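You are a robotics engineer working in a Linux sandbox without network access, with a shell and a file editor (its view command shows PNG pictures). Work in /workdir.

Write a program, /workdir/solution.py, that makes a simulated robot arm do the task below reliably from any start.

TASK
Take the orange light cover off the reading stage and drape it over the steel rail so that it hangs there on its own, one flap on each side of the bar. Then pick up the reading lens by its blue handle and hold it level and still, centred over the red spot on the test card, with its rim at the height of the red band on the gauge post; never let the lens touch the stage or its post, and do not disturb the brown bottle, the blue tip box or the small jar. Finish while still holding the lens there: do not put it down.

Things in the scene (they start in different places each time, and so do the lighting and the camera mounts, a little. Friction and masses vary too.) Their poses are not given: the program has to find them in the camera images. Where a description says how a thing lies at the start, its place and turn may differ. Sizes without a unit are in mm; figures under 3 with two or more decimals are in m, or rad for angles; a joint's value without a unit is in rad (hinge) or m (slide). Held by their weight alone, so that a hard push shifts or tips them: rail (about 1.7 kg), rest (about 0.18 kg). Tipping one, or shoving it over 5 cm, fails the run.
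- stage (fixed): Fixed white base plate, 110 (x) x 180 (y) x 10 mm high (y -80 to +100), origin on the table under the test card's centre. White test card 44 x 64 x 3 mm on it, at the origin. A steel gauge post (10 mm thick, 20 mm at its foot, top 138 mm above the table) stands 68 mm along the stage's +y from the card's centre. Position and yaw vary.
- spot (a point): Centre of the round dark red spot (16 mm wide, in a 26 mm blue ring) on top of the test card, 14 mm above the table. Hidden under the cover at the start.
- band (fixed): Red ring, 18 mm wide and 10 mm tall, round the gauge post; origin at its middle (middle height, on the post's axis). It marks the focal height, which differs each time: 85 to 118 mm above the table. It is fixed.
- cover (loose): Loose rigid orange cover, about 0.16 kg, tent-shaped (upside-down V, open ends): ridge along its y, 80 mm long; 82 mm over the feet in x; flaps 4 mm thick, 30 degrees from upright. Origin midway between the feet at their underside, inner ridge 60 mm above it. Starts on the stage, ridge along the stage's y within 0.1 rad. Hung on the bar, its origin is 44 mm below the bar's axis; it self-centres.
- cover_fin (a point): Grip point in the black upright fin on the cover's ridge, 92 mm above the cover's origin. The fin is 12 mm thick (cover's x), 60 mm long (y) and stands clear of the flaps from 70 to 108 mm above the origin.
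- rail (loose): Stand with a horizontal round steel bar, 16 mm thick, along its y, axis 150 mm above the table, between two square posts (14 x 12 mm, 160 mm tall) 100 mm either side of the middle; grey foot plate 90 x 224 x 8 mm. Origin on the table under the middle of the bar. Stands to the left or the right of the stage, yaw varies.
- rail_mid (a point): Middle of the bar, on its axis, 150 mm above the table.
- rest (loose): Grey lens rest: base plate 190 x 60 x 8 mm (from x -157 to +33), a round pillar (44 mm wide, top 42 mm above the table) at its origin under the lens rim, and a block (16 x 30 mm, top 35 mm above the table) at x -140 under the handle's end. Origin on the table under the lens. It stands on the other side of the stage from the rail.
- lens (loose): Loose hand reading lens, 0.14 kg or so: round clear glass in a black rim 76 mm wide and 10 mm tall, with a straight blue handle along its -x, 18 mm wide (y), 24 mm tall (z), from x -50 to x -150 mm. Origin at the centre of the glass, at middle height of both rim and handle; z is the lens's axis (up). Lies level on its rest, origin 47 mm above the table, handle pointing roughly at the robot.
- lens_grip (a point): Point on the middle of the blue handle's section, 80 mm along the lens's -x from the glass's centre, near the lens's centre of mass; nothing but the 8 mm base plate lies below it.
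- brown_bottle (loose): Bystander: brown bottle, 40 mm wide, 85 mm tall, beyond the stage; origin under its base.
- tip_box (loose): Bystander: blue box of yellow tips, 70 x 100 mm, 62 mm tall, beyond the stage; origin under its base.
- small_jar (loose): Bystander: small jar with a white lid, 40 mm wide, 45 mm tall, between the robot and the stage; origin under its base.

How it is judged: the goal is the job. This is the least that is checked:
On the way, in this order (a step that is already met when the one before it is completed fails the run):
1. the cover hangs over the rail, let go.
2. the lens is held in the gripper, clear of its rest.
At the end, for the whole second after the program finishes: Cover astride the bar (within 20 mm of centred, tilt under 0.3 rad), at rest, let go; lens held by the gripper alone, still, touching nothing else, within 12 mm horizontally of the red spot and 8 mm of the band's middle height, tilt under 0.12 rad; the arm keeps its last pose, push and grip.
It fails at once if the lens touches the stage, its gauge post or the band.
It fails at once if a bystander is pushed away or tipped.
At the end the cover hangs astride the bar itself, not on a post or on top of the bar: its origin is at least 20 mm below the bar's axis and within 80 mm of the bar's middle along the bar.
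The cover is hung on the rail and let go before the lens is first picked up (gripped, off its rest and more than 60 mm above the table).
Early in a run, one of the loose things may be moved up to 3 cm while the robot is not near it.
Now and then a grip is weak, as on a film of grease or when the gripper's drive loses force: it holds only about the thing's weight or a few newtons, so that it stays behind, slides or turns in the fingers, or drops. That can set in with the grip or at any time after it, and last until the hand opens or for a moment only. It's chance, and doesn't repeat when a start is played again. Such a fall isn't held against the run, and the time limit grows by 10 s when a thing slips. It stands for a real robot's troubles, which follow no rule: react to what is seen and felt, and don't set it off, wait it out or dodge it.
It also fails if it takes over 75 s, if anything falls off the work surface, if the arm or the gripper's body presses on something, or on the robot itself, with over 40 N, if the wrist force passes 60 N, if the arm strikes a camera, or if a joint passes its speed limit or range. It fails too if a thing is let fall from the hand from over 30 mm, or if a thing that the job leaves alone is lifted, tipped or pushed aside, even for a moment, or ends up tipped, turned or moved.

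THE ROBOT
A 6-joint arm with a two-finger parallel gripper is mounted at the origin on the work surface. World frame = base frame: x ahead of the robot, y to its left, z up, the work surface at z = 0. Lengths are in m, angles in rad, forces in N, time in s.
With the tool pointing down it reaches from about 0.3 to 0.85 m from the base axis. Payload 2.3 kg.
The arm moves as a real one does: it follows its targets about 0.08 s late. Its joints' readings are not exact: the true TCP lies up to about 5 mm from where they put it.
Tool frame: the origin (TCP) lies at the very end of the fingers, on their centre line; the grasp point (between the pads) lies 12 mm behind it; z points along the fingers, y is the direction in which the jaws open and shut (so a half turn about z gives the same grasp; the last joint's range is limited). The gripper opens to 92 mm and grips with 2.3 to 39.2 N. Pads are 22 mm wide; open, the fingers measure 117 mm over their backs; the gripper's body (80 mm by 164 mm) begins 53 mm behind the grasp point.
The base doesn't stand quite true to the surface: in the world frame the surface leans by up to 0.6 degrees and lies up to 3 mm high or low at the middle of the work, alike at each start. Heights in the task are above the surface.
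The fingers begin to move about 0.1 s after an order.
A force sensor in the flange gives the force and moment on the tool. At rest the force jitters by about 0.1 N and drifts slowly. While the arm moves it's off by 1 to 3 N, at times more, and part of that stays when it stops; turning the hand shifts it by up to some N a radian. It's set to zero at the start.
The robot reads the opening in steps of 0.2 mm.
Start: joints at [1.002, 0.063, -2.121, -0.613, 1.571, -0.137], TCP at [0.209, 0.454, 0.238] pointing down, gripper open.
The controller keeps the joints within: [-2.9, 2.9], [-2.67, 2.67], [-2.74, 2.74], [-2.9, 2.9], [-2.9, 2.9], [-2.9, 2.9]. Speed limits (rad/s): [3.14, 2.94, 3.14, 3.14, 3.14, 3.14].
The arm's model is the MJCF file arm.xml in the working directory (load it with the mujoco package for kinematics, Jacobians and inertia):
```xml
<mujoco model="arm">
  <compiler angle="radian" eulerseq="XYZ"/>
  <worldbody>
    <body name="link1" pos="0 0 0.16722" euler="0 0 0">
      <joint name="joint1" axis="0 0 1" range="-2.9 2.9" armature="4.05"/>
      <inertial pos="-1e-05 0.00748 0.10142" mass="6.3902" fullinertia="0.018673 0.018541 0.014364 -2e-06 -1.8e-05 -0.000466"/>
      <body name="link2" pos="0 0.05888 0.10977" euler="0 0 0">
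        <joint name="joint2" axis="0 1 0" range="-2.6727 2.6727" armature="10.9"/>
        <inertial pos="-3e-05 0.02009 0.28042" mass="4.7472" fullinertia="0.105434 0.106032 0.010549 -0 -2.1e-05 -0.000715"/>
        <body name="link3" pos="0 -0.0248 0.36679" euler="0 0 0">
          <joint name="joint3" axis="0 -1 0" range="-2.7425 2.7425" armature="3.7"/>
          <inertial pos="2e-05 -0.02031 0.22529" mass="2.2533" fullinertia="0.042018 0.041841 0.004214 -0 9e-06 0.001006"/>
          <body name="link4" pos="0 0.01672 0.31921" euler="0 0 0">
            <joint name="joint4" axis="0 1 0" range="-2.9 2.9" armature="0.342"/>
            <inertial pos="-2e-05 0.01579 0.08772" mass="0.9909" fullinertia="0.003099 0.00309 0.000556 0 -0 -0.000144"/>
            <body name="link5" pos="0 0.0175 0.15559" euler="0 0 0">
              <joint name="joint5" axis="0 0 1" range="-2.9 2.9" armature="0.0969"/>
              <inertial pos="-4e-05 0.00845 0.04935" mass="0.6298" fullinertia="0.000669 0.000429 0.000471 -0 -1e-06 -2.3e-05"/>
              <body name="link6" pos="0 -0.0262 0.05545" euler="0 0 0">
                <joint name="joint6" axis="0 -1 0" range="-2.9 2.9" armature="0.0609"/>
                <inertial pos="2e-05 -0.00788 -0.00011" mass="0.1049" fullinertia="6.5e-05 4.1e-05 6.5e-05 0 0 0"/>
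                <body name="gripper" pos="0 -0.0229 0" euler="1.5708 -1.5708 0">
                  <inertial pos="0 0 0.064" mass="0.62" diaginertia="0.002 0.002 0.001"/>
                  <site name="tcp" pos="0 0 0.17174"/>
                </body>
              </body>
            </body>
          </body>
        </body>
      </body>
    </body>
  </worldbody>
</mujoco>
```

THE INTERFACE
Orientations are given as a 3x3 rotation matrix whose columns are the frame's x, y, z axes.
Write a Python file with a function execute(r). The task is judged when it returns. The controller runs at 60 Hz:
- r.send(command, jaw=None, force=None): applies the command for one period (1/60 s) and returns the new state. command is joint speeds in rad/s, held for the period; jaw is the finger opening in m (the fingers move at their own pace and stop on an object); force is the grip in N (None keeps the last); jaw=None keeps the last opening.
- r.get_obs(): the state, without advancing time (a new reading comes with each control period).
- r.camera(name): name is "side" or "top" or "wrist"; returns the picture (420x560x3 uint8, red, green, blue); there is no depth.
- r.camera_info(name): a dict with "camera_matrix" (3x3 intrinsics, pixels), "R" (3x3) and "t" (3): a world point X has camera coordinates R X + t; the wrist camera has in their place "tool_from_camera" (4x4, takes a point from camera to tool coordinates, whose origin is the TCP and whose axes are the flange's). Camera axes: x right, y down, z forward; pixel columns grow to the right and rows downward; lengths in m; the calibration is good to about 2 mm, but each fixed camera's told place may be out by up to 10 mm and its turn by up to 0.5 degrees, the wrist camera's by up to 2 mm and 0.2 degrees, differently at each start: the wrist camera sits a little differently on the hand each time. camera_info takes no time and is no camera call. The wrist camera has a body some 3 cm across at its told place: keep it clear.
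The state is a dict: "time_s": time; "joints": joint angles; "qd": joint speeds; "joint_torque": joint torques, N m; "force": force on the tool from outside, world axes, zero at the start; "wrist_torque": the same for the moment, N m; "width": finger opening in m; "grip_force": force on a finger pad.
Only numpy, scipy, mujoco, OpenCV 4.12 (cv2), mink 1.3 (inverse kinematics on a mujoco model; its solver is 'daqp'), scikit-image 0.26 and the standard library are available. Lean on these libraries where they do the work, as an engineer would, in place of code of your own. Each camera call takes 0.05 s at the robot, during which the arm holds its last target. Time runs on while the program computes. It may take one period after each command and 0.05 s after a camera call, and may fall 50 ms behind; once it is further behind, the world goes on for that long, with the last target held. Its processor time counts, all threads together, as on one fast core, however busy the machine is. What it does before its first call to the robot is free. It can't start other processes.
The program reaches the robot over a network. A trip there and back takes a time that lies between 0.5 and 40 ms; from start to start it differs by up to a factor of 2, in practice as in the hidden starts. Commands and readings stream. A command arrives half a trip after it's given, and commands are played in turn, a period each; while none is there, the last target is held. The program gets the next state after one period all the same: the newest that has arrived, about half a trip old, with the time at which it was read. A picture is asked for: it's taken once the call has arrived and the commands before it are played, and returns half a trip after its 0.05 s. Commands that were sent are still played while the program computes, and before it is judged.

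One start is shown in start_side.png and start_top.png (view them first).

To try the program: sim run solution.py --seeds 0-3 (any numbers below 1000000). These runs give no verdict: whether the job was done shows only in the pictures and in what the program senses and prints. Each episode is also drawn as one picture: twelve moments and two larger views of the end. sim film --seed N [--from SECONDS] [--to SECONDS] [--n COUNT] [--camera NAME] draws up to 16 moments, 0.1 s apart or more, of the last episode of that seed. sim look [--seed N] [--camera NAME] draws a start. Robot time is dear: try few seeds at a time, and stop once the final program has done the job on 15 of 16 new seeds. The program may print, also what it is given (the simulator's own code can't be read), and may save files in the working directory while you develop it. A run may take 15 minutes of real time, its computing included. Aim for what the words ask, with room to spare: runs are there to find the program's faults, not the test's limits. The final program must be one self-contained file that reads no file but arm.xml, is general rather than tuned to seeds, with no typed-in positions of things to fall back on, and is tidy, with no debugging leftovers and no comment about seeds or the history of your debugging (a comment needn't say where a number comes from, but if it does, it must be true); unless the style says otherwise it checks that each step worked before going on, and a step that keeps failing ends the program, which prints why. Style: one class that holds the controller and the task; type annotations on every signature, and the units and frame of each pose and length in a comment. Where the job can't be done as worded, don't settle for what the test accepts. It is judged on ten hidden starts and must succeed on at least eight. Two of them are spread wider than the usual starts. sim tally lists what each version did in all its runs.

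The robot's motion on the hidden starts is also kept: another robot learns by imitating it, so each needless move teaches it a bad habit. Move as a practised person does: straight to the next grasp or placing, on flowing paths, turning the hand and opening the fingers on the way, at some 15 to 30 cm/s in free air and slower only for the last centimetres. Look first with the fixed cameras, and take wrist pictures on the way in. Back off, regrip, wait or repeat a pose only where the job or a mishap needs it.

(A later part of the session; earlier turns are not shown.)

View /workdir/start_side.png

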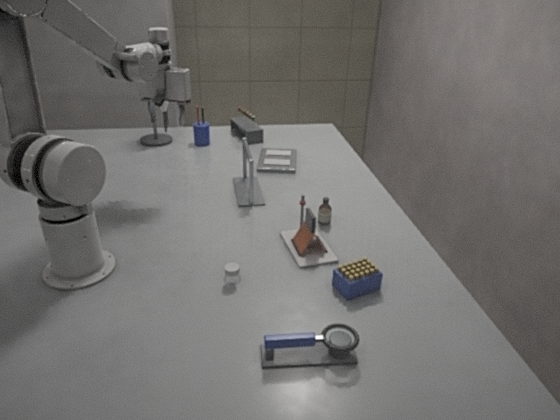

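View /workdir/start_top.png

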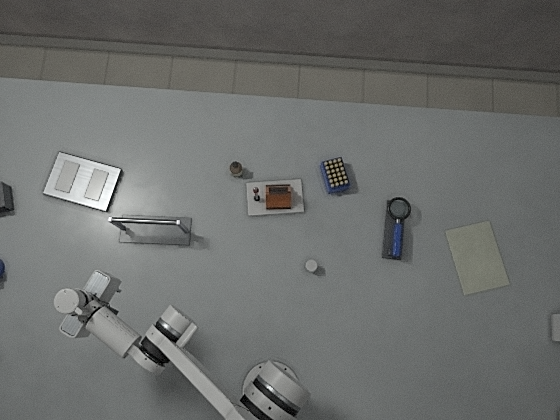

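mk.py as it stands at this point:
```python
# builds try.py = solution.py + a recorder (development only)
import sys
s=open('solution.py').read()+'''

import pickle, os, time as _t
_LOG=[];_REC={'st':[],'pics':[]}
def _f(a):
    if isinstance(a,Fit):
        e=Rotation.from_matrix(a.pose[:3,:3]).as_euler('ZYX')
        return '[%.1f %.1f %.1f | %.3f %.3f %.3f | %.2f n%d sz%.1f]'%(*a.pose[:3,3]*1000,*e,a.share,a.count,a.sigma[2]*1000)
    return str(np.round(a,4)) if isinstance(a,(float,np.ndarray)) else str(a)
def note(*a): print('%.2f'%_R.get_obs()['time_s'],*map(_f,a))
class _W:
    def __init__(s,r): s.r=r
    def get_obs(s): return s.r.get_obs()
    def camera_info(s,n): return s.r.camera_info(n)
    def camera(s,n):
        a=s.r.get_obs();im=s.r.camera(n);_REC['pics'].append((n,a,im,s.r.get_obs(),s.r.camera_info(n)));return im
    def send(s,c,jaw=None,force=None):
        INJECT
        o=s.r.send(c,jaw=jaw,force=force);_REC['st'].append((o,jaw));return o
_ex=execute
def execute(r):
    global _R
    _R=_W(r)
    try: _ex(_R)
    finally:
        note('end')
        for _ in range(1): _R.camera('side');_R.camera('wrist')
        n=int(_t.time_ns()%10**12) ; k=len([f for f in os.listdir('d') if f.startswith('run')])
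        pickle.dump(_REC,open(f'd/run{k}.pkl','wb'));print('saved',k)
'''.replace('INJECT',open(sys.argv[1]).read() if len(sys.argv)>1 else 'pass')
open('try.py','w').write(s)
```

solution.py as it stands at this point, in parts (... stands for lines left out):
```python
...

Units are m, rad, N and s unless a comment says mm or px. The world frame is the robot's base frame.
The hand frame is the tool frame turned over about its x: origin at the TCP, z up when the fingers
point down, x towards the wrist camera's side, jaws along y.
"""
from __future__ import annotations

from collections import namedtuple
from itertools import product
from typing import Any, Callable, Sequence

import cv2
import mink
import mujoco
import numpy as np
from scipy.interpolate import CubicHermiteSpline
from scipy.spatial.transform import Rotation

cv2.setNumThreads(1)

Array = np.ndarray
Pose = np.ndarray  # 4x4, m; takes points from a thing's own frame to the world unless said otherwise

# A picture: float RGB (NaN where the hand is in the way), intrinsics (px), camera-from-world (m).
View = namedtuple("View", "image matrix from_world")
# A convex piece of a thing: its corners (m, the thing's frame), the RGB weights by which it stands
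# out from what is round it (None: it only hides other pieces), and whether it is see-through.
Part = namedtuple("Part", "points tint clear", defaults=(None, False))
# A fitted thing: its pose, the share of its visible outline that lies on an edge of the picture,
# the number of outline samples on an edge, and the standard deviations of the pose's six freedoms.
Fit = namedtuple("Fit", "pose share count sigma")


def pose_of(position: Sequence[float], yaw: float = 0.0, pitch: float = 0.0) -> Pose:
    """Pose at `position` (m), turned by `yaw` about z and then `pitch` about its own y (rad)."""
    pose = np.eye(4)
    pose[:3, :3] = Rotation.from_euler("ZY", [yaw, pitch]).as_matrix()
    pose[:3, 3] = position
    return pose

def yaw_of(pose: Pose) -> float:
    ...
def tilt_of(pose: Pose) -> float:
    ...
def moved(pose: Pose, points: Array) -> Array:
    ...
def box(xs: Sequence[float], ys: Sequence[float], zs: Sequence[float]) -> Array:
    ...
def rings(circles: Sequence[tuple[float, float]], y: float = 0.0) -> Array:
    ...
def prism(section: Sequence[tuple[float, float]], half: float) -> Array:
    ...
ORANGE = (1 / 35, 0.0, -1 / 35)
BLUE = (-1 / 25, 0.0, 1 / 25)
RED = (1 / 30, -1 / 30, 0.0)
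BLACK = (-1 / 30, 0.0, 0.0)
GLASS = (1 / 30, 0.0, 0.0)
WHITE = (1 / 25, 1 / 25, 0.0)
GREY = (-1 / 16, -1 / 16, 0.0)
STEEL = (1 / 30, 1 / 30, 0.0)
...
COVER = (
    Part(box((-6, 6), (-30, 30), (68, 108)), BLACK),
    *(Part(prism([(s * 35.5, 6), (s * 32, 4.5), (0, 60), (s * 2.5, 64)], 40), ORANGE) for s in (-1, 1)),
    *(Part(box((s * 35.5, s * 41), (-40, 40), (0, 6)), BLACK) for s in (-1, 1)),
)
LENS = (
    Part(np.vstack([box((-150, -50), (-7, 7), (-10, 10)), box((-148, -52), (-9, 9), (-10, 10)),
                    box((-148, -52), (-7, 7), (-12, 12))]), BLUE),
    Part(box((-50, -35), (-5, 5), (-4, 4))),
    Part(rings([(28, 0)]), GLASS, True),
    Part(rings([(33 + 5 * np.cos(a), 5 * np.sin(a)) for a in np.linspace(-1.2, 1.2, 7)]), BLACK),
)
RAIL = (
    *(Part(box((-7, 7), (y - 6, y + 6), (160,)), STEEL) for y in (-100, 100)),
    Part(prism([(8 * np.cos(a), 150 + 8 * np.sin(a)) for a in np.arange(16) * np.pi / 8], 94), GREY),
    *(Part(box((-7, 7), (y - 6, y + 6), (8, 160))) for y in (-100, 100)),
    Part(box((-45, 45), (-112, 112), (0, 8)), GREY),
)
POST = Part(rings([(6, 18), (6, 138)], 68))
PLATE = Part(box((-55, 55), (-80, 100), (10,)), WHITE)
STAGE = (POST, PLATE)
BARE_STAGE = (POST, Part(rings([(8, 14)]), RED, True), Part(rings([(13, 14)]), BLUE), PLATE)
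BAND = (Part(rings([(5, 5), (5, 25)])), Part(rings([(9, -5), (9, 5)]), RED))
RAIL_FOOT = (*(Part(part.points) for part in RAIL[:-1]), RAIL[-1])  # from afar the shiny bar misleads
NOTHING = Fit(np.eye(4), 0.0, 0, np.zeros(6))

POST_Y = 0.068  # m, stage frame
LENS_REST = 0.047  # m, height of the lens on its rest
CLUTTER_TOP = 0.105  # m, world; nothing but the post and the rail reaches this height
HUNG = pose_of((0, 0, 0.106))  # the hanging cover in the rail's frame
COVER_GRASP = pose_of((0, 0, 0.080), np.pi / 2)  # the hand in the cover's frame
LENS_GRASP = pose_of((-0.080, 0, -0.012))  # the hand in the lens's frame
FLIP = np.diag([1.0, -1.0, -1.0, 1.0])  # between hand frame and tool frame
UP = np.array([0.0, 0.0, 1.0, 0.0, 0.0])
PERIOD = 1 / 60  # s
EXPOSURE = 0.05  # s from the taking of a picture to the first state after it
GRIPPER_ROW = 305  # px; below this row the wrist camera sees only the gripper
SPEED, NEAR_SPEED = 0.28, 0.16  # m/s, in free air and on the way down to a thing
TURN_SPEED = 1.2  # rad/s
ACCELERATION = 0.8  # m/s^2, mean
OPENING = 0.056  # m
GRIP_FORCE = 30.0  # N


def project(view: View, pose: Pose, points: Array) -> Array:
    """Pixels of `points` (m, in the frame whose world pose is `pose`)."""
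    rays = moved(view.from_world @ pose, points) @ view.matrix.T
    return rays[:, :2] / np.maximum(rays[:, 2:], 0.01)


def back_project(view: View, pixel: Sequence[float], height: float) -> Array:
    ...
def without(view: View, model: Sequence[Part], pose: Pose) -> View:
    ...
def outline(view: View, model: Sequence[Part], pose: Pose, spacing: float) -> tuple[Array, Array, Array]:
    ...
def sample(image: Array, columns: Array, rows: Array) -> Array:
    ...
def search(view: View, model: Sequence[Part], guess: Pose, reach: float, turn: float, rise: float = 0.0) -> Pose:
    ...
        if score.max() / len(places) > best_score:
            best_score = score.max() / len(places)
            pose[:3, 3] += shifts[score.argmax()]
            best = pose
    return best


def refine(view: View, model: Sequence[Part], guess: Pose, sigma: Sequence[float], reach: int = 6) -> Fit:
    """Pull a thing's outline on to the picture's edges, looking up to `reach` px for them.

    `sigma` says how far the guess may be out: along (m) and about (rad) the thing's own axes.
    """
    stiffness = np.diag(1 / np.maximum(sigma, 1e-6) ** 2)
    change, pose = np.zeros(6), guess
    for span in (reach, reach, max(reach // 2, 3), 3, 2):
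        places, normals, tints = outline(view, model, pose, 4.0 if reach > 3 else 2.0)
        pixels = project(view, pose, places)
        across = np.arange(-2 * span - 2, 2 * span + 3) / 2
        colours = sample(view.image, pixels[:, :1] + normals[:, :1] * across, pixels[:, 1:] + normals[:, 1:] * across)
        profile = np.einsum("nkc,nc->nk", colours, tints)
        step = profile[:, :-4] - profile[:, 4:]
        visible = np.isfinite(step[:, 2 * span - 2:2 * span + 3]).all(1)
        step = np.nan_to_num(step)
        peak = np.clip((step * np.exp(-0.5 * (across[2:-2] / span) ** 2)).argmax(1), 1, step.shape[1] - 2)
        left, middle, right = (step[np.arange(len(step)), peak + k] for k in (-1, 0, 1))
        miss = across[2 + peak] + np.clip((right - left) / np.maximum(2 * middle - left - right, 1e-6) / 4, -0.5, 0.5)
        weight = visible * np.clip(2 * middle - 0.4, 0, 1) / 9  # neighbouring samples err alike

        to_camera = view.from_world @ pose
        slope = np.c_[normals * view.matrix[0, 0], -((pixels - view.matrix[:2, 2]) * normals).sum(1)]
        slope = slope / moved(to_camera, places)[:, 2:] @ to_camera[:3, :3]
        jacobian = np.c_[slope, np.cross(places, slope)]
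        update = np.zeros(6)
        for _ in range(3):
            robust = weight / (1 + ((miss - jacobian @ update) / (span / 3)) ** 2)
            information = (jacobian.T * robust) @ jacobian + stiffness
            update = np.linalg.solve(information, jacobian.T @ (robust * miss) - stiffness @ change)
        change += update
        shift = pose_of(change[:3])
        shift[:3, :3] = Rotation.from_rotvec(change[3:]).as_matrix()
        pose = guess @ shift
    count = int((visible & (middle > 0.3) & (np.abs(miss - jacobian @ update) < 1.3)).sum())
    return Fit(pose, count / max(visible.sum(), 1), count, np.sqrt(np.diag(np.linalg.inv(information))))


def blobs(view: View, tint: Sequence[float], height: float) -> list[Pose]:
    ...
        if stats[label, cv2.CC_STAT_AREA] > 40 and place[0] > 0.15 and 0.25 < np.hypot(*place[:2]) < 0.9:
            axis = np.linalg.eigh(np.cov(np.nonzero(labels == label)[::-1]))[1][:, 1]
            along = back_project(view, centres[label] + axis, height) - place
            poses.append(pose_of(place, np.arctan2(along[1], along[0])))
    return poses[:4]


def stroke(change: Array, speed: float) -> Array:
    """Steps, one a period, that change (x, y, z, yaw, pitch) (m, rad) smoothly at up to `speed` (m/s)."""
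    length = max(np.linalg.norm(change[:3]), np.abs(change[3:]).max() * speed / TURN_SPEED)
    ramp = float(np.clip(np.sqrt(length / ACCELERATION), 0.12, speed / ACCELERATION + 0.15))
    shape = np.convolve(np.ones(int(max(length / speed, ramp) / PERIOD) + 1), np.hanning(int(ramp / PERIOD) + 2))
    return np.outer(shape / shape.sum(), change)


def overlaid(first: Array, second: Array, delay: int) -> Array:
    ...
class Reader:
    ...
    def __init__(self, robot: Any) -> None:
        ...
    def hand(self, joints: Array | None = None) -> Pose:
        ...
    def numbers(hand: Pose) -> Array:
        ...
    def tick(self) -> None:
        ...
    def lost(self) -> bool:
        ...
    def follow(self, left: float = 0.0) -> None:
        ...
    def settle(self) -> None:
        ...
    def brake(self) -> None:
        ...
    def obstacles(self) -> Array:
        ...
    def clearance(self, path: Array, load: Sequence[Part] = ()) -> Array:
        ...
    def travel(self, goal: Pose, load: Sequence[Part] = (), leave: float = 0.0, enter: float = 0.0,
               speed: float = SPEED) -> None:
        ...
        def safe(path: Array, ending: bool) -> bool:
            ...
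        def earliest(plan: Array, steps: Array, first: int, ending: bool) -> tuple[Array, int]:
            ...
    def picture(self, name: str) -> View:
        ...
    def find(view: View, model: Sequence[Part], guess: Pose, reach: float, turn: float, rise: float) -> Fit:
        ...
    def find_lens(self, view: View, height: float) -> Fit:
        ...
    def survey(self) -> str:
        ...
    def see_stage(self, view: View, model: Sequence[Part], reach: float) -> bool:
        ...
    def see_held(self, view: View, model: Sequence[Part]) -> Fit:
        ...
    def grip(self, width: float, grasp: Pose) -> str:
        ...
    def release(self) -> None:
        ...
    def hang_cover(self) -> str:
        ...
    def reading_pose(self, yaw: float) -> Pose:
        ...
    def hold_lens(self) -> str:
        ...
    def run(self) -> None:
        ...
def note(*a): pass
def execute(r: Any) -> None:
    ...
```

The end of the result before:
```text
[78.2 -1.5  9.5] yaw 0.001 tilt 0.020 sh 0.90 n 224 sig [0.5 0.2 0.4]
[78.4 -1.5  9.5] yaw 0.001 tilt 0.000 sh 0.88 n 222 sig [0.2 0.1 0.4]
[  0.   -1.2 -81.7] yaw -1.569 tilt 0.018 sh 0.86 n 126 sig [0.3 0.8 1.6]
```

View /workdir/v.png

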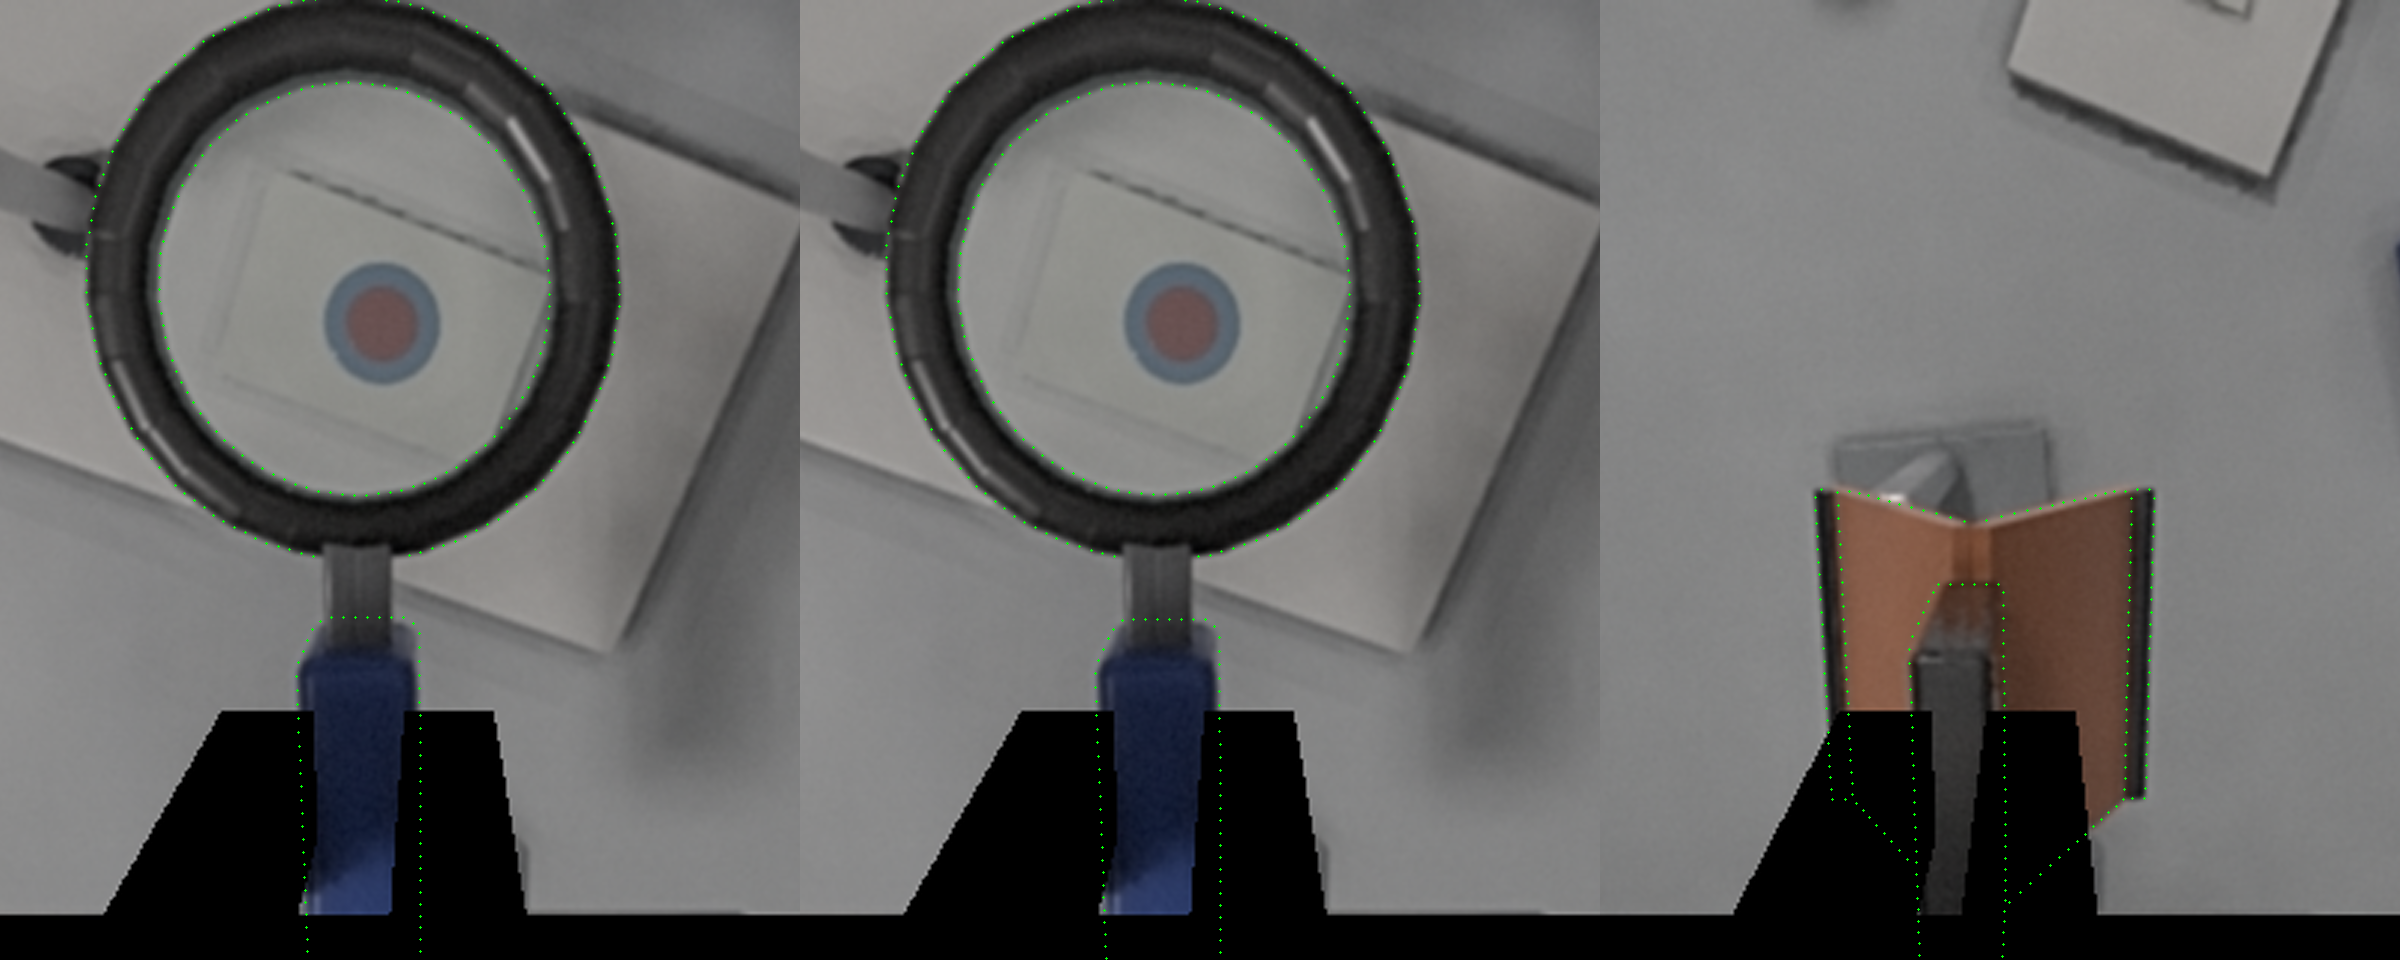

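```bash
cd /workdir; python - <<'E'
s=open('solution.py').read()
head=s[:s.index('def stroke(')]
head=head.replace('''sigma: Sequence[float], reach: int = 6) -> Fit:''','''sigma: Sequence[float], reach: int = 4,
           pivot: Sequence[float] = (0.0, 0.0, 0.0)) -> Fit:''')
head=head.replace('''about (rad) the thing's own axes.
''','''about (rad) the thing's own axes,
    taken through `pivot` (m, the thing's frame).
''')
head=head.replace("np.cross(places, slope)","np.cross(places - pivot, slope)")
head=head.replace("pose = guess @ shift","pose = guess @ pose_of(pivot) @ shift @ pose_of(np.negative(pivot))")
a=head.index('POST_Y = 0.068');b=head.index('def project(')
head=head[:a]+'''COVER = Thing("cover", COVER_SHAPE, pose_of((0, 0, 0.080), np.pi / 2), 0.012)
LENS = Thing("lens", LENS_SHAPE, pose_of((-0.080, 0, -0.012)), 0.018)

POST_Y = 0.068  # m, stage frame
LENS_ON_REST, LENS_ON_TABLE = 0.047, 0.012  # m, height of the lens's origin
CLUTTER_TOP = 0.105  # m, world z; of all that stands about, only the post and the rail reach it
HUNG = pose_of((0, 0, 0.106))  # the hanging cover in the rail's frame
PADS = np.array([0.0, 0.0, 0.012])  # m, hand frame; the grasp point
FLIP = np.diag([1.0, -1.0, -1.0, 1.0])  # between hand frame and tool frame

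# The hand is steered by five numbers: world x, y, z (m), yaw and pitch (rad).
UP = np.array([0.0, 0.0, 1.0, 0.0, 0.0])
AS_LENGTH = np.array([1.0, 1.0, 1.0, 0.16, 0.25])  # m of path for a unit of each
SPEED = 0.28  # m/s
SPEEDING_UP, SLOWING_DOWN = 0.7, 0.28  # m/s^2
WRIST_TURN = 2.66  # rad; most that the hand's yaw may lead its bearing from the base

PERIOD = 1 / 60  # s
EXPOSURE = 0.05  # s from the taking of a picture to the first state after it
GRIPPER_ROW = 305  # px; below this row the wrist camera sees only the gripper
WIDE, NARROW = 0.092, 0.050  # m, jaw openings
GRIP_FORCE = 30.0  # N
TOUCH, BUMP = 4.0, 20.0  # N, sudden changes of the wrist force
TRIES = 4


'''+head[b:]
head=head.replace("\nCOVER = (\n","\nCOVER_SHAPE = (\n").replace("\nLENS = (\n","\nLENS_SHAPE = (\n")
head=head.replace('''"pose share count sigma")
''','''"pose share count sigma")
# A thing to be picked up: its pieces, the hand's pose in its frame, and its width (m) between the jaws.
Thing = namedtuple("Thing", "name shape grasp width")
''')
head=head.replace("from collections import namedtuple","from collections import deque, namedtuple")
body='''def find(view: View, model: Sequence[Part], guess: Pose, reach: float, turn: float, rise: float = 0.0,
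         lean: float = 0.0) -> Fit:
    """Fit a thing within `reach` (m) and `turn` (rad) of `guess`, good to `rise` (m) in z and `lean` (rad) in tilt."""
    return refine(view, model, search(view, model, guess, reach, turn), (0.01, 0.01, rise, lean, lean, 0.1))


def best_of(fits: Iterable[Fit]) -> Fit:
    """The fit with most to show for it."""
    return max(fits, key=lambda fit: fit.share * min(fit.count, 80), default=NOTHING)


def lens_guesses(view: View, height: float) -> list[Pose]:
    """World poses that a level lens at `height` (m) may have, going by the blue patches."""
    return [blob @ pose_of((0, 0, 0), turn) @ pose_of((0.1, 0, 0))
            for blob in blobs(view, BLUE, height) for turn in (0, np.pi)]


def raised(pose: Pose, height: float) -> Pose:
    """A world pose, `height` (m) further up."""
    return pose_of((0, 0, height)) @ pose


def steering(hand: Pose) -> Array:
    """World x, y, z (m), yaw and pitch (rad) of a hand pose, the yaw within a half turn of its bearing."""
    bearing = np.arctan2(hand[1, 3], hand[0, 3])
    yaw = bearing + (yaw_of(hand) - bearing + np.pi) % (2 * np.pi) - np.pi
    return np.r_[hand[:3, 3], yaw, np.clip(-np.arcsin(hand[2, 0]), -0.7, 0.7)]


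def within_wrist(pose: Pose) -> Pose:
    """World pose of the cover or the rail, turned end for end if the wrist could not follow it otherwise."""
    lead = (yaw_of(pose @ COVER.grasp) - np.arctan2(pose[1, 3], pose[0, 3])) % (2 * np.pi)
    return pose @ pose_of((0, 0, 0), np.pi) if WRIST_TURN < lead < WRIST_TURN + np.pi else pose


def stroke(change: Array, least: int = 0) -> Array:
    """At least `least` steps, swelling and fading, that add up to `change` of the steering numbers."""
    steady = max(int(np.linalg.norm(change * AS_LENGTH) / SPEED / PERIOD), least - 24, 6)
    shape = np.convolve(np.ones(steady), np.hanning(26))
    return np.outer(shape / shape.sum(), change)


def overlaid(first: Array, second: Array, delay: int) -> Array:
    """Two runs of steps added up, the second beginning `delay` steps after the first."""
    total = np.zeros((max(len(first), delay + len(second)), 5))
    total[:len(first)] = first
    total[delay:delay + len(second)] += second
    return total


def paced(steps: Array, speed: float) -> Array:
    """The path of `steps` in steps of one period: from `speed` (m/s), slower in bends, to a gentle stop."""
    along = np.r_[0.0, np.cumsum(np.linalg.norm(steps * AS_LENGTH, axis=1))]
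    if along[-1] < 0.0005:
        return steps.sum(0, keepdims=True)
    path = interp1d(along + np.arange(len(along)) * 1e-12, np.cumsum(np.r_[np.zeros((1, 5)), steps], 0), axis=0)
    marks, apart = np.linspace(0, along[-1], int(along[-1] / 0.0002) + 2, retstep=True)
    heading = gaussian_filter1d(np.gradient(path(marks) * AS_LENGTH, apart, axis=0), 15, axis=0, mode="nearest")
    curvature = np.linalg.norm(np.gradient(heading, apart, axis=0), axis=1)
    squared = np.minimum(SPEED ** 2, 1.5 * SPEEDING_UP / (curvature + 1e-9))
    squared[0], squared[-1] = speed ** 2, 0.0
    for sign, rate in ((1, SPEEDING_UP), (-1, SPEEDING_UP)):
        gain = 2 * rate * marks
        squared = (np.minimum.accumulate(squared[::sign] - gain) + gain)[::sign]
    speeds = np.sqrt(np.clip(squared, 0, 2 * SLOWING_DOWN * marks[::-1]))
    times = np.r_[0.0, np.cumsum(2 * apart / (speeds[1:] + speeds[:-1]))]
    return np.diff(path(np.interp(np.arange(0, times[-1] + PERIOD, PERIOD), times, marks)), axis=0)


class LensReader:
    """The arm's controller and the task. A check that fails raises RuntimeError with the reason."""

    def __init__(self, robot: Any) -> None:
        model = mujoco.MjModel.from_xml_path("arm.xml")
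        self.sensed, self.ordered = mink.Configuration(model), mink.Configuration(model)
        self.tcp_task = mink.FrameTask("tcp", "site", position_cost=1.0, orientation_cost=0.3)
        self.limits = [mink.ConfigurationLimit(model, min_distance_from_limits=0.02),
                       mink.VelocityLimit(model, {f"joint{i}": 2.3 for i in range(1, 7)})]
        self.robot = robot
        self.state = robot.get_obs()
        self.ordered.update(self.state["joints"])
        self.forces = deque([self.state["force"]], maxlen=30)  # N, world; the latest readings
        self.target = steering(self.hand())
        self.plan = np.zeros((0, 5))  # changes of the target still to come, one a period
        self.jaw = WIDE  # m
        self.hand_seen = self.hand()  # world pose of the hand in the last wrist picture
        self.load: Thing | None = None  # what the hand holds
        self.held = np.eye(4)  # the load's pose in the hand frame
        self.poses: dict[str, Pose] = {}  # world poses of the things, where each was last seen to rest
        self.top_error = np.zeros(3)  # m, world; to be added to what the top camera tells
        self.band_readings = [(0.1015, 0.015)]  # m above the table, and standard deviation; first, its known range

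    # ---- Motion ----

    def hand(self, joints: Array | None = None) -> Pose:
        """World pose of the hand frame at `joints` (rad), by default the ones last read."""
        self.sensed.update(self.state["joints"] if joints is None else joints)
        return self.sensed.get_transform_frame_to_world("tcp", "site").as_matrix() @ FLIP

    def speed(self) -> float:
        """Speed (m/s) at which the plan goes on."""
        return float(np.linalg.norm(self.plan[:1] * AS_LENGTH) / PERIOD)

    def tick(self) -> None:
        """Play one period of the plan."""
        self.target, self.plan = self.target + self.plan[:1].sum(0), self.plan[1:]
        self.tcp_task.set_target(mink.SE3.from_matrix(pose_of(self.target[:3], *self.target[3:]) @ FLIP))
        speeds = mink.solve_ik(self.ordered, [self.tcp_task], PERIOD, "daqp", damping=1e-6, limits=self.limits)
        self.ordered.integrate_inplace(speeds, PERIOD)
        self.state = self.robot.send(speeds, jaw=self.jaw, force=GRIP_FORCE)
        self.forces.append(self.state["force"])

    def push(self) -> float:
        """How much (N) the wrist force has just changed."""
        forces = np.array(self.forces)
        return float(np.linalg.norm(forces[-3:].mean(0) - np.median(forces, axis=0)))

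    def check_load(self) -> None:
        """Fail if the jaws have closed where the load was."""
        if self.load and self.state["width"] < self.load.width - 0.004:
            name, self.load = self.load.name, None
            raise RuntimeError(f"the {name} slipped out of the fingers")

    def follow(self, left: float = 0.0) -> None:
        """Play the plan until no more than `left` (m) of its path remains."""
        while np.linalg.norm(self.plan * AS_LENGTH, axis=1).sum() > left:
            self.tick()
            self.check_load()
            if self.push() > BUMP:
                self.target, self.plan = steering(self.hand()), self.plan[:0]
                raise RuntimeError("the hand bumped into something")

    def touch_down(self) -> None:
        """Play the plan out, but stop in the last centimetre on touching something."""
        self.follow(0.012)
        while len(self.plan) and self.push() < TOUCH:
            self.tick()
        self.plan = self.plan[:0]

    def settle(self) -> None:
        """Play the plan out and let the arm come to rest."""
        self.follow()
        calm = 0
        for _ in range(40):
            self.tick()
            calm = calm + 1 if np.abs(self.state["qd"]).max() < 0.025 else 0
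            if calm == 4:
                break
        self.check_load()

    def brake(self) -> None:
        """Replace the plan by a smooth stop."""
        self.plan = np.outer(np.linspace(1, 0, 10), self.plan[:1].sum(0))

    def load_corners(self) -> list[Array]:
        """Corners (m, hand frame) of each piece of the load."""
        return [moved(self.held, part.points) for part in self.load.shape] if self.load else []

    def clearance(self, path: Array, load: Sequence[Array] = ()) -> Array:
        """Gap (m) from the hand and the `load` corners to the tall things, at each row of steering numbers."""
        columns = [(*moved(self.poses["stage"], (0, POST_Y, 0.138)), 0.009)]  # world x, y, top and radius, m
        columns += [(*moved(self.poses["rail"], (0, y, 0.160)), 0.010) for y in np.linspace(-0.1, 0.1, 9)]
        if self.load is not COVER and self.poses["cover"][2, 3] > 0.08:
            columns += [(*moved(self.poses["cover"], (0, y, 0.108)), 0.007) for y in (-0.025, 0.0, 0.025)]
        columns = np.array(columns)
        dx, dy = (columns[:, None, :2] - path[:, :2]).transpose(2, 0, 1)
        cos, sin = np.cos(path[:, 3]), np.sin(path[:, 3])
        local = np.stack([cos * dx + sin * dy, cos * dy - sin * dx], -1)
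        gaps = []
        for corners in (*HAND, *load):
            low, high = corners.min(0), corners.max(0)
            beside = np.linalg.norm(local - np.clip(local, low[:2], high[:2]), axis=-1) - columns[:, 3:]
            gaps.append(np.maximum(beside, path[:, 2] + low[2] - columns[:, 2:3]).min(0))
        return np.min(gaps, axis=0)

    def travel(self, goal: Pose, leave: float = 0.0, enter: float = 0.0) -> None:
        """Carry the plan on to the hand pose `goal` (world): up, across and down, blended as far as is safe.

        The first `leave` (m) up and the last `enter` (m) down are straight.
        """
        start, end = self.target + self.plan.sum(0), steering(goal)
        across = (end - start) * (1 - UP)
        load = self.load_corners()
        below = max([0.0] + [-corners[:, 2].min() for corners in load])  # m that the load hangs below the TCP
        margin = min(0.02, self.clearance(np.array([self.target, start, end]), load).min() - 0.004)

        def safe(path: Array, ending: bool) -> bool:
            from_start, from_end = (np.linalg.norm((path - at) * (1, 1, 0, 0.08, 0), axis=1) for at in (start, end))
            bad = (path[:, 2] - below < CLUTTER_TOP) & (from_start > 0.015) & (from_end > 0.015)
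            if leave:
                bad |= (path[:, 2] < start[2] + leave) & (from_start > 0.004) & (from_start < 0.04)
            if enter and ending:
                bad |= (path[:, 2] < end[2] + enter) & (from_end > 0.004) & (from_end < 0.06)
            return not bad.any() and self.clearance(path, load).min() >= margin

        def joined(plan: Array, steps: Array, soonest: int, ending: bool) -> Array:
            for delay in range(max(soonest, 0), len(plan), 2):
                if safe(self.target + np.cumsum(overlaid(plan, steps, delay), 0), ending):
                    return overlaid(plan, steps, delay)
            return np.vstack([plan, steps])

        cruise = start + np.outer(np.linspace(0, 1, 60), across)
        cruise[:, 2] = max(start[2] + 1.3 * leave, end[2])
        while cruise[0, 2] < 0.35 and not safe(cruise, False):
            cruise[:, 2] += 0.008
        height, over = cruise[0, 2], stroke(across)
        plan = joined(overlaid(self.plan, stroke(UP * (height - start[2])), 0), over, 0, False)
        down = stroke(UP * (end[2] - height), int(0.6 * len(over)))
        self.plan = paced(joined(plan, down, len(plan) - len(down), True), self.speed())

    def bend(self, goal: Pose) -> None:
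        """Spread over the rest of the plan the small change that makes it end at the hand pose `goal` (world)."""
        change = steering(goal) - self.target - self.plan.sum(0)
        lengths = np.linalg.norm(self.plan * AS_LENGTH, axis=1)
        steps = self.plan + np.outer(lengths / lengths.sum(), change) if lengths.sum() > 0.001 else stroke(change)
        self.plan = paced(steps, self.speed())

    # ---- Seeing ----

    def picture(self, name: str) -> View:
        """Take a picture, balanced so that the table is mid grey."""
        before = self.state
        image = cv2.GaussianBlur(self.robot.camera(name).astype(np.float32), (0, 0), 0.7)
        after = self.state = self.robot.get_obs()
        self.plan = paced(self.plan, 0.6 * self.speed())  # the arm has slowed while its target was held
        image *= 128 / np.median(image[100:300:5, ::5], axis=(0, 1))
        info = self.robot.camera_info(name)
        if name != "wrist":
            from_world = np.eye(4)
            from_world[:3] = np.c_[info["R"], info["t"]]
            return View(image, info["camera_matrix"], from_world @ pose_of(-self.top_error))
        joints = CubicHermiteSpline(*([before[key], after[key]] for key in ("time_s", "joints", "qd")))
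        self.hand_seen = self.hand(joints(after["time_s"] - EXPOSURE))
        image[GRIPPER_ROW:] = np.nan
        view = View(image, info["camera_matrix"], np.linalg.inv(self.hand_seen @ FLIP @ info["tool_from_camera"]))
        half = 500 * after["width"]  # mm
        fingers = [Part(box((-11, 11), (side * half, side * (half + 13)), (0, 65))) for side in (-1, 1)]
        return without(view, fingers, self.hand_seen)

    def see_stage(self, view: View, model: Sequence[Part], reach: float) -> bool:
        """Update the stage, known to `reach` (m), and the band from a wrist picture; whether the stage shows."""
        fit = find(view, model, self.poses["stage"], reach, 0.05, 0.006, 0.008)
        note("stage", fit)
        if fit.share < 0.6 or fit.count < 50:
            return False
        self.poses["stage"] = pose_of(fit.pose[:3, 3], yaw_of(fit.pose))
        guess = search(view, BAND, fit.pose @ pose_of((0, POST_Y, 0.1)), 0, 0, 0.025)
        band = refine(view, BAND, guess, (0.0007, 0.0007, 0.02, 0, 0, 0), 3)
        note("band", band, band.pose[2, 3] - fit.pose[2, 3])
        if band.share > 0.6 and band.count > 15:
            self.band_readings.append((band.pose[2, 3] - fit.pose[2, 3], band.sigma[2]))
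        return True

    def band(self) -> tuple[float, float]:
        """The band's height (m) above the table, and its standard deviation (m)."""
        heights, sigmas = np.transpose(self.band_readings)
        return float(np.average(heights, weights=sigmas ** -4)), float(sigmas.min())

    def see_load(self) -> tuple[View, float]:
        """Update the load's pose in the hand. Returns the wrist picture without it, and how far (m) it has slipped."""
        view = self.picture("wrist")
        self.check_load()
        shape, before = self.load.shape, self.held
        pivot = moved(np.linalg.inv(before), PADS)
        sigma = (0.003, 0.003, 0.003, *(0.01 + 0.15 * np.abs(before[1, :3])))  # it turns only about the jaws' axis
        fit = refine(view, shape, self.hand_seen @ before, sigma, 6, pivot)
        if fit.share < 0.65:
            turned = (self.hand_seen @ pose_of(PADS, 0, pitch) @ pose_of(-PADS) @ before
                      for pitch in np.linspace(-1.0, 1.0, 11))
            fit = best_of([fit, *(refine(view, shape, search(view, shape, guess, 0.004, 0, 0.015), sigma, 6, pivot)
                                  for guess in turned)])
        note("held", fit._replace(pose=np.linalg.inv(self.hand_seen) @ fit.pose))
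        if fit.share < 0.5 or fit.count < 40:
            raise RuntimeError(f"the {self.load.name} is not to be seen in the hand")
        self.held = np.linalg.inv(self.hand_seen) @ fit.pose
        corners = np.vstack([part.points for part in shape])
        slip = np.linalg.norm((moved(self.held, corners) - moved(before, corners))[:, ::2], axis=1).max()
        note("slip", slip)
        return without(view, shape, fit.pose), float(slip)

    def hangs(self) -> bool:
        """Whether the cover, where last seen, is astride the bar."""
        cover = np.linalg.inv(self.poses["rail"] @ HUNG) @ self.poses["cover"]
        return bool((np.abs(cover[:3, 3]) < (0.015, 0.06, 0.012)).all() and tilt_of(cover) < 0.25)

    def look_for(self, thing: Thing) -> None:
        """Find a thing that may have fallen: with the wrist camera, or failing that from the top."""
        for camera in ("wrist", "top"):
            view, last = self.picture(camera), self.poses[thing.name]
            rise, lean = (0.01, 0.2) if camera == "wrist" else (0.0, 0.0)
            if thing is COVER:
                guesses = [(last, 0.3), (self.poses["rail"] @ HUNG, 0.05)]
                guesses += [(pose_of((*blob[:2, 3], 0.003)), np.pi / 2) for blob in blobs(view, ORANGE, 0.035)]
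            else:
                guesses = [(guess, 0.2) for guess in (last, *lens_guesses(view, LENS_ON_TABLE))]
            fit = best_of(find(view, thing.shape, guess, 0.03, turn, rise, lean) for guess, turn in guesses)
            note("look", camera, fit)
            if fit.share > 0.6 and fit.count > 30:
                self.poses[thing.name] = within_wrist(fit.pose) if thing is COVER else fit.pose
                return
        raise RuntimeError(f"the {thing.name} is nowhere to be seen in a pose it can be taken from")

    # ---- The task ----

    def survey(self) -> None:
        """Find everything with the top camera."""
        view = self.picture("top")
        stage = best_of(find(view, STAGE, pose_of((*blob[:2, 3], 0)), 0.045, 0.9) for blob in blobs(view, ORANGE, 0.04))
        lens = best_of(find(view, LENS.shape, guess, 0.012, 0.1) for guess in lens_guesses(view, LENS_ON_REST))
        if stage.share < 0.7 or lens.share < 0.6:
            raise RuntimeError("the stage or the lens is not to be seen")
        cover = find(view, COVER.shape, raised(stage.pose, 0.01), 0.035, 0.1)
        beside = 0.37 * np.sign(stage.pose[1, 3] - lens.pose[1, 3])  # m, world y; the side away from the lens
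        rail = find(view, RAIL_FOOT, pose_of(stage.pose[:3, 3] + (0, beside, 0)), 0.27, 0.8)
        note("survey", stage, lens, rail)
        if rail.share < 0.5:
            raise RuntimeError("the rail is not to be seen")
        self.poses = {"stage": stage.pose, "cover": cover.pose, "lens": lens.pose, "rail": within_wrist(rail.pose)}

    def grasp_pose(self, thing: Thing) -> Pose:
        """World pose of the hand on a thing: at its grip point, or near it if the table or a tall thing is close."""
        grasp = self.poses[thing.name] @ thing.grasp
        grasp = raised(grasp, max(0.0, self.poses["stage"][2, 3] + 0.003 - grasp[2, 3]))
        shifts = np.array(list(product((0, -0.008, 0.008, -0.016, 0.016), (0,), (0, 0.005, 0.01))))  # m, hand frame
        gaps = self.clearance(np.array([steering(grasp @ pose_of(shift)) for shift in shifts]))
        if gaps.max() < 0.002:
            raise RuntimeError(f"the {thing.name} lies too close to the rail or the post to be taken")
        return grasp @ pose_of(shifts[np.argmax(np.minimum(gaps, 0.01) - 0.1 * np.linalg.norm(shifts, axis=1))])

    def pick(self, thing: Thing, leave: float) -> None:
        """Rise `leave` (m), go to a thing, look at it on the way in and close on it."""
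        self.travel(raised(self.poses[thing.name] @ thing.grasp, 0.1), leave=leave)
        self.follow(0.05)
        view, rough = self.picture("wrist"), self.poses["stage"][:3, 3]
        if thing is COVER and not self.top_error.any() and self.see_stage(view, STAGE, 0.035):
            self.top_error = self.poses["stage"][:3, 3] - rough
            for name in ("cover", "rail", "lens"):
                self.poses[name] = pose_of(self.top_error) @ self.poses[name]
        lean = 0.1 if tilt_of(self.poses[thing.name]) > 0.001 else 0.0  # only a fallen thing lies askew
        fit = find(view, thing.shape, self.poses[thing.name], 0.045, 0.3, 0.005, lean)
        note(thing.name, fit)
        if fit.share < 0.6 or fit.count < 50:
            raise RuntimeError(f"the {thing.name} is not where it was seen")
        self.poses[thing.name], self.jaw = fit.pose, NARROW
        self.travel(self.grasp_pose(thing), enter=0.04)
        self.touch_down()

        self.jaw, steady = 0.0, 0
        for _ in range(90):
            width = self.state["width"]
            self.tick()
            steady = steady + 1 if width < NARROW - 0.01 and width - self.state["width"] < 0.0001 else 0
            if steady == 2:
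                break
        note("grip", self.state["width"], self.state["grip_force"])
        if abs(self.state["width"] - thing.width) > 0.003:
            raise RuntimeError(f"the jaws missed the {thing.name}")
        if self.state["grip_force"] < GRIP_FORCE / 2:
            raise RuntimeError(f"the grip on the {thing.name} is weak")
        offset = (np.linalg.inv(self.hand()) @ fit.pose @ thing.grasp)[:3, 3] * (1, 0, 1)  # the jaws centre it in y
        self.load, self.held = thing, pose_of(offset) @ np.linalg.inv(thing.grasp)

    def lift_towards(self, goal: Pose) -> None:
        """Set off with the load for its world pose `goal`, and see that it comes along."""
        height = self.target[2]
        self.travel(goal @ np.linalg.inv(self.held), leave=0.02)
        while self.target[2] < height + 0.024 and len(self.plan):
            self.tick()
        if self.see_load()[1] > 0.005:
            raise RuntimeError(f"the {self.load.name} slides in the fingers")

    def put(self, goal: Pose, enter: float) -> None:
        """Set the load down at its world pose `goal`, the last `enter` (m) straight down, and let go."""
        self.travel(raised(goal, 0.001) @ np.linalg.inv(self.held), enter=enter)
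        self.touch_down()
        self.poses[self.load.name] = goal
        self.let_go()

    def let_go(self) -> None:
        """Open the jaws, and wait until they are clear of what they held."""
        self.load, self.jaw = None, NARROW
        for _ in range(60):
            if self.state["width"] > 0.028:
                return
            self.tick()
        raise RuntimeError("the jaws do not open")

    def hang_cover(self) -> None:
        """Take the cover by its fin and hang it on the bar."""
        if self.hangs():
            return
        self.pick(COVER, leave=0.0)
        self.lift_towards(raised(self.poses["rail"] @ HUNG, 0.075))
        for left in (0.012, 0.0, 0.0):  # m; the load hides the rail until the hand is nearly over it
            self.follow(left)
            fit = find(self.see_load()[0], RAIL, self.poses["rail"], 0.045, 0.2, 0.001)
            note("rail", fit)
            if fit.share > 0.5:
                self.poses["rail"] = fit.pose
                if fit.count > 45:
                    break
            self.travel(raised(self.poses["rail"] @ HUNG @ pose_of((0, 0.02, 0)), 0.075) @ np.linalg.inv(self.held))
        else:
            raise RuntimeError("the rail is not where it was seen")
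        self.put(self.poses["rail"] @ HUNG, enter=0.045)
        fit = refine(self.picture("wrist"), COVER.shape, self.poses["cover"], (0.005, 0.005, 0.005, 0.05, 0.2, 0.05), 6)
        note("hung", fit._replace(pose=np.linalg.inv(self.poses["cover"]) @ fit.pose))
        self.poses["cover"] = fit.pose
        if fit.share < 0.55 or not self.hangs():
            raise RuntimeError("the cover is not seen to hang on the bar")

    def reading_pose(self, yaw: float) -> Pose:
        """World pose for the lens, heading `yaw` (rad): level, over the spot at the band's height."""
        return pose_of(self.poses["stage"][:3, 3] + (0, 0, self.band()[0]), yaw)

    def check_reading(self, most: float) -> tuple[bool, float]:
        """Look at lens and stage; fail if it slipped over `most` (m). Returns whether the stage shows, and the slip."""
        view, slip = self.see_load()
        if slip > most or tilt_of(self.held) > 0.35 or moved(self.held, LENS.grasp[:3, 3])[2] < -0.013:
            raise RuntimeError("the lens slides in the fingers")
        return self.see_stage(view, BARE_STAGE, 0.01), slip

    def hold_lens(self) -> None:
        """Take the lens by its handle and hold it over the spot."""
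        self.pick(LENS, leave=0.035 if self.target[2] < self.poses["cover"][2, 3] + 0.115 else 0.0)
        # As little turning as leaves the gripper's body room beside the post and the rail.
        yaws = yaw_of(self.poses["stage"]) + np.linspace(-0.7, 0.7, 29)
        gaps = self.clearance(np.array([steering(self.reading_pose(yaw) @ LENS.grasp) for yaw in yaws]) - UP * 0.01)
        yaw = yaws[np.argmax(np.minimum(gaps, 0.03) - 0.005 * np.abs(yaws - self.target[3]))]

        self.lift_towards(raised(self.reading_pose(yaw), 0.045))
        self.follow(0.035)
        self.check_reading(0.03)
        self.travel(self.reading_pose(yaw) @ np.linalg.inv(self.held))
        if self.band()[1] > 0.003:
            self.follow(0.022)
            self.check_reading(0.005)
            self.bend(self.reading_pose(yaw) @ np.linalg.inv(self.held))
        for _ in range(TRIES):
            self.settle()
            seen, slip = self.check_reading(0.005)
            lens, goal = self.hand_seen @ self.held, self.reading_pose(yaw)
            miss = np.linalg.norm((goal - lens)[:3, 3])
            note("miss", (goal - lens)[:3, 3], tilt_of(lens), self.state["grip_force"])
            if seen and self.band()[1] < 0.003 and slip < 0.0015 and miss < 0.003 and tilt_of(lens) < 0.05:
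                return
            sag = self.target[:3] - self.hand_seen[:3, 3]  # m, world; how far the arm rests from its target
            self.bend(pose_of(sag) @ goal @ np.linalg.inv(self.held))
        raise RuntimeError("the lens is not seen to rest over the spot at the band's height")

    def recover(self, thing: Thing) -> None:
        """After a mishap: put a thing that is still held back where it came from, open, rise and find it again."""
        self.brake()
        if self.load:
            try:
                self.put(self.poses[thing.name], enter=0.02)
            except RuntimeError as trouble:
                print(f"While putting it back: {trouble}.")
                self.brake()
        self.let_go()
        self.follow()
        height = max(self.target[2] + 0.03, (self.poses[thing.name] @ thing.grasp)[2, 3] + 0.11)
        self.travel(pose_of((*self.target[:2], height), self.target[3]))
        self.follow()
        self.look_for(thing)

    def run(self) -> None:
        """Do the steps in turn, each up to TRIES times; say why if one keeps failing."""
        for step, thing in ((self.survey, None), (self.hang_cover, COVER), (self.hold_lens, LENS)):
            for attempt in range(TRIES):
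                try:
                    if attempt and thing:
                        self.recover(thing)
                    step()
                    break
                except RuntimeError as trouble:
                    print(f"{step.__name__}, try {attempt + 1}: {trouble}.")
            else:
                print(f"Stopped: {step.__name__} failed {TRIES} times.")
                return
        print("Done: the cover hangs on the rail and the lens is held over the spot.")


def note(*a): pass


def execute(r: Any) -> None:
    """Do the task with the robot `r`."""
    LensReader(r).run()
'''
head=head.replace("Any, Callable, Sequence","Any, Iterable, Sequence").replace("import CubicHermiteSpline\n","import CubicHermiteSpline, interp1d\nfrom scipy.ndimage import gaussian_filter1d\n")
head=head.replace("NOTHING = Fit(","HAND = (box((-40, 40), (-82, 82), (65,)), box((-11, 11), (-38, 38), (0,)))  # hand frame: undersides of body, fingers\nNOTHING = Fit(")
open('solution.py','w').write(head+body)
E
sed -i 's/r=Reader(/r=LensReader(/' dev.py
python mk.py; sim run try.py --seeds 5-6
```

```text
seed 5: ran (16.85 s, 0.23 s of it while the program computed)
  peaks (forces smoothed over 0.04 s; joint_speed as a share of its limit): {'wrist_N': 3.2, 'joint_speed': 0.35}
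  printed:
    0.30 survey [660.8 -47.0 -0.0 | -0.144 0.000 -0.000 | 1.00 n43 sz0.0] [391.8 -338.5 47.0 | -0.392 -0.000 -0.000 | 0.98 n48 sz0.0] [518.7 212.4 0.0 | -0.325 -0.000 0.000 | 1.00 n43 sz0.0]
    2.92 stage [668.7 -44.0 -1.3 | -0.134 0.000 -0.001 | 0.98 n108 sz1.7]
    2.92 band [677.8 23.2 112.0 | -0.134 0.000 -0.001 | 0.97 n30 sz6.4] 0.1133
    2.92 cover [667.5 -44.8 8.5 | -0.219 -0.000 -0.000 | 0.87 n114 sz2.8]
    4.53 grip 0.0119 29.9302
    4.88 held [0.1 -1.6 -80.3 | -1.571 0.001 0.001 | 0.84 n122 sz1.5]
    4.88 slip 0.0006
    6.82 held [0.3 -1.6 -80.2 | -1.571 0.001 -0.001 | 0.88 n126 sz1.5]
    6.82 slip 0.0005
    6.82 rail [496.8 232.4 -1.3 | -0.324 -0.000 0.000 | 0.65 n75 sz1.0]
    8.15 hung [0.5 0.7 -0.6 | -0.004 0.003 -0.001 | 0.76 n128 sz1.7]
    10.85 lens [398.0 -342.8 47.4 | -0.397 -0.000 -0.000 | 0.89 n153 sz1.7]
    12.37 grip 0.0179 29.9356
    12.72 held [78.9 -1.1 10.9 | -0.001 -0.005 0.001 | 0.73 n182 sz2.6]
    12.72 slip 0.0009
    14.46 held [78.8 -1.1 10.9 | -0.001 -0.012 0.001 | 0.91 n228 sz2.5]
    14.46 slip 0.0011
    14.46 stage [669.2 -47.2 -1.3 | -0.134 -0.000 0.000 | 1.00 n134 sz1.4]
    14.46 band [677.7 20.4 114.3 | -0.134 -0.000 0.000 | 0.91 n50 sz1.5] 0.1156
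    15.37 held [78.7 -1.2 10.9 | -0.001 -0.018 0.001 | 0.90 n225 sz2.5]
    15.37 slip 0.001
    15.37 stage [668.7 -47.3 -1.1 | -0.135 -0.001 0.000 | 1.00 n178 sz0.7]
    15.37 band [677.2 20.3 114.2 | -0.135 -0.001 0.000 | 0.67 n43 sz1.6] 0.1153
    15.37 miss [-0.001   0.0002 -0.0009] 0.0085 29.9352
    Done: the cover hangs on the rail and the lens is held over the spot.
    15.37 end
    saved 2
seed 6: ran (16.49 s, 0.26 s of it while the program computed)
  peaks (forces smoothed over 0.04 s; joint_speed as a share of its limit): {'wrist_N': 7.55, 'joint_speed': 0.31}
  printed:
    0.33 survey [530.4 15.8 -0.0 | -0.070 0.000 -0.000 | 0.93 n41 sz0.0] [617.8 -311.3 47.0 | 0.081 0.000 -0.000 | 0.98 n47 sz0.0] [546.7 330.6 -0.0 | -0.101 0.000 0.000 | 1.00 n29 sz0.0]
    2.50 stage [536.8 17.3 -0.0 | -0.078 -0.000 0.000 | 0.96 n104 sz1.8]
    2.50 band [542.1 85.0 109.9 | -0.078 -0.000 0.000 | 0.90 n26 sz6.4] 0.11
    2.50 cover [531.9 13.3 9.1 | -0.093 -0.000 -0.000 | 0.81 n110 sz2.9]
    4.08 grip 0.0119 29.9756
    4.44 held [1.8 -1.4 -79.6 | -1.570 0.003 0.013 | 0.86 n127 sz1.4]
    4.44 slip 0.0027
    6.48 held [1.5 -1.1 -81.7 | -1.570 0.008 -0.001 | 0.90 n131 sz1.5]
    6.48 slip 0.0029
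    6.48 rail [584.2 334.6 -0.1 | -0.122 0.000 -0.000 | 0.54 n78 sz1.0]
    7.67 hung [-7.1 1.2 0.7 | -0.005 0.094 -0.002 | 0.82 n144 sz1.4]
    10.61 lens [617.9 -312.4 49.8 | 0.060 -0.000 -0.000 | 0.83 n129 sz1.7]
    12.14 grip 0.0179 29.8584
    12.51 held [79.6 -0.8 12.2 | -0.001 -0.013 0.000 | 0.65 n162 sz2.6]
    12.51 slip 0.0013
    14.05 held [79.5 -0.9 12.5 | -0.001 -0.023 0.001 | 0.85 n212 sz2.6]
    14.05 slip 0.0011
    14.05 stage [535.2 17.7 0.1 | -0.080 -0.001 0.000 | 1.00 n160 sz1.1]
    14.05 band [540.3 85.5 114.0 | -0.080 -0.001 0.000 | 0.88 n46 sz1.5] 0.114
    14.99 held [79.5 -0.9 12.5 | -0.002 -0.027 0.002 | 0.87 n216 sz2.6]
    14.99 slip 0.0007
    14.99 stage [535.1 17.4 0.3 | -0.079 -0.001 0.000 | 0.83 n144 sz0.7]
    14.99 band [540.1 85.2 113.9 | -0.079 -0.001 0.000 | 0.74 n50 sz1.6] 0.1136
    14.99 miss [-0.0006 -0.0001 -0.0006] 0.0064 29.8569
    Done: the cover hangs on the rail and the lens is held over the spot.
    14.99 end
    saved 1
seed 5 drawn, picture: /workdir/pics/film_6_5.png
seed 6 drawn, picture: /workdir/pics/film_6_6.png
2 run
```

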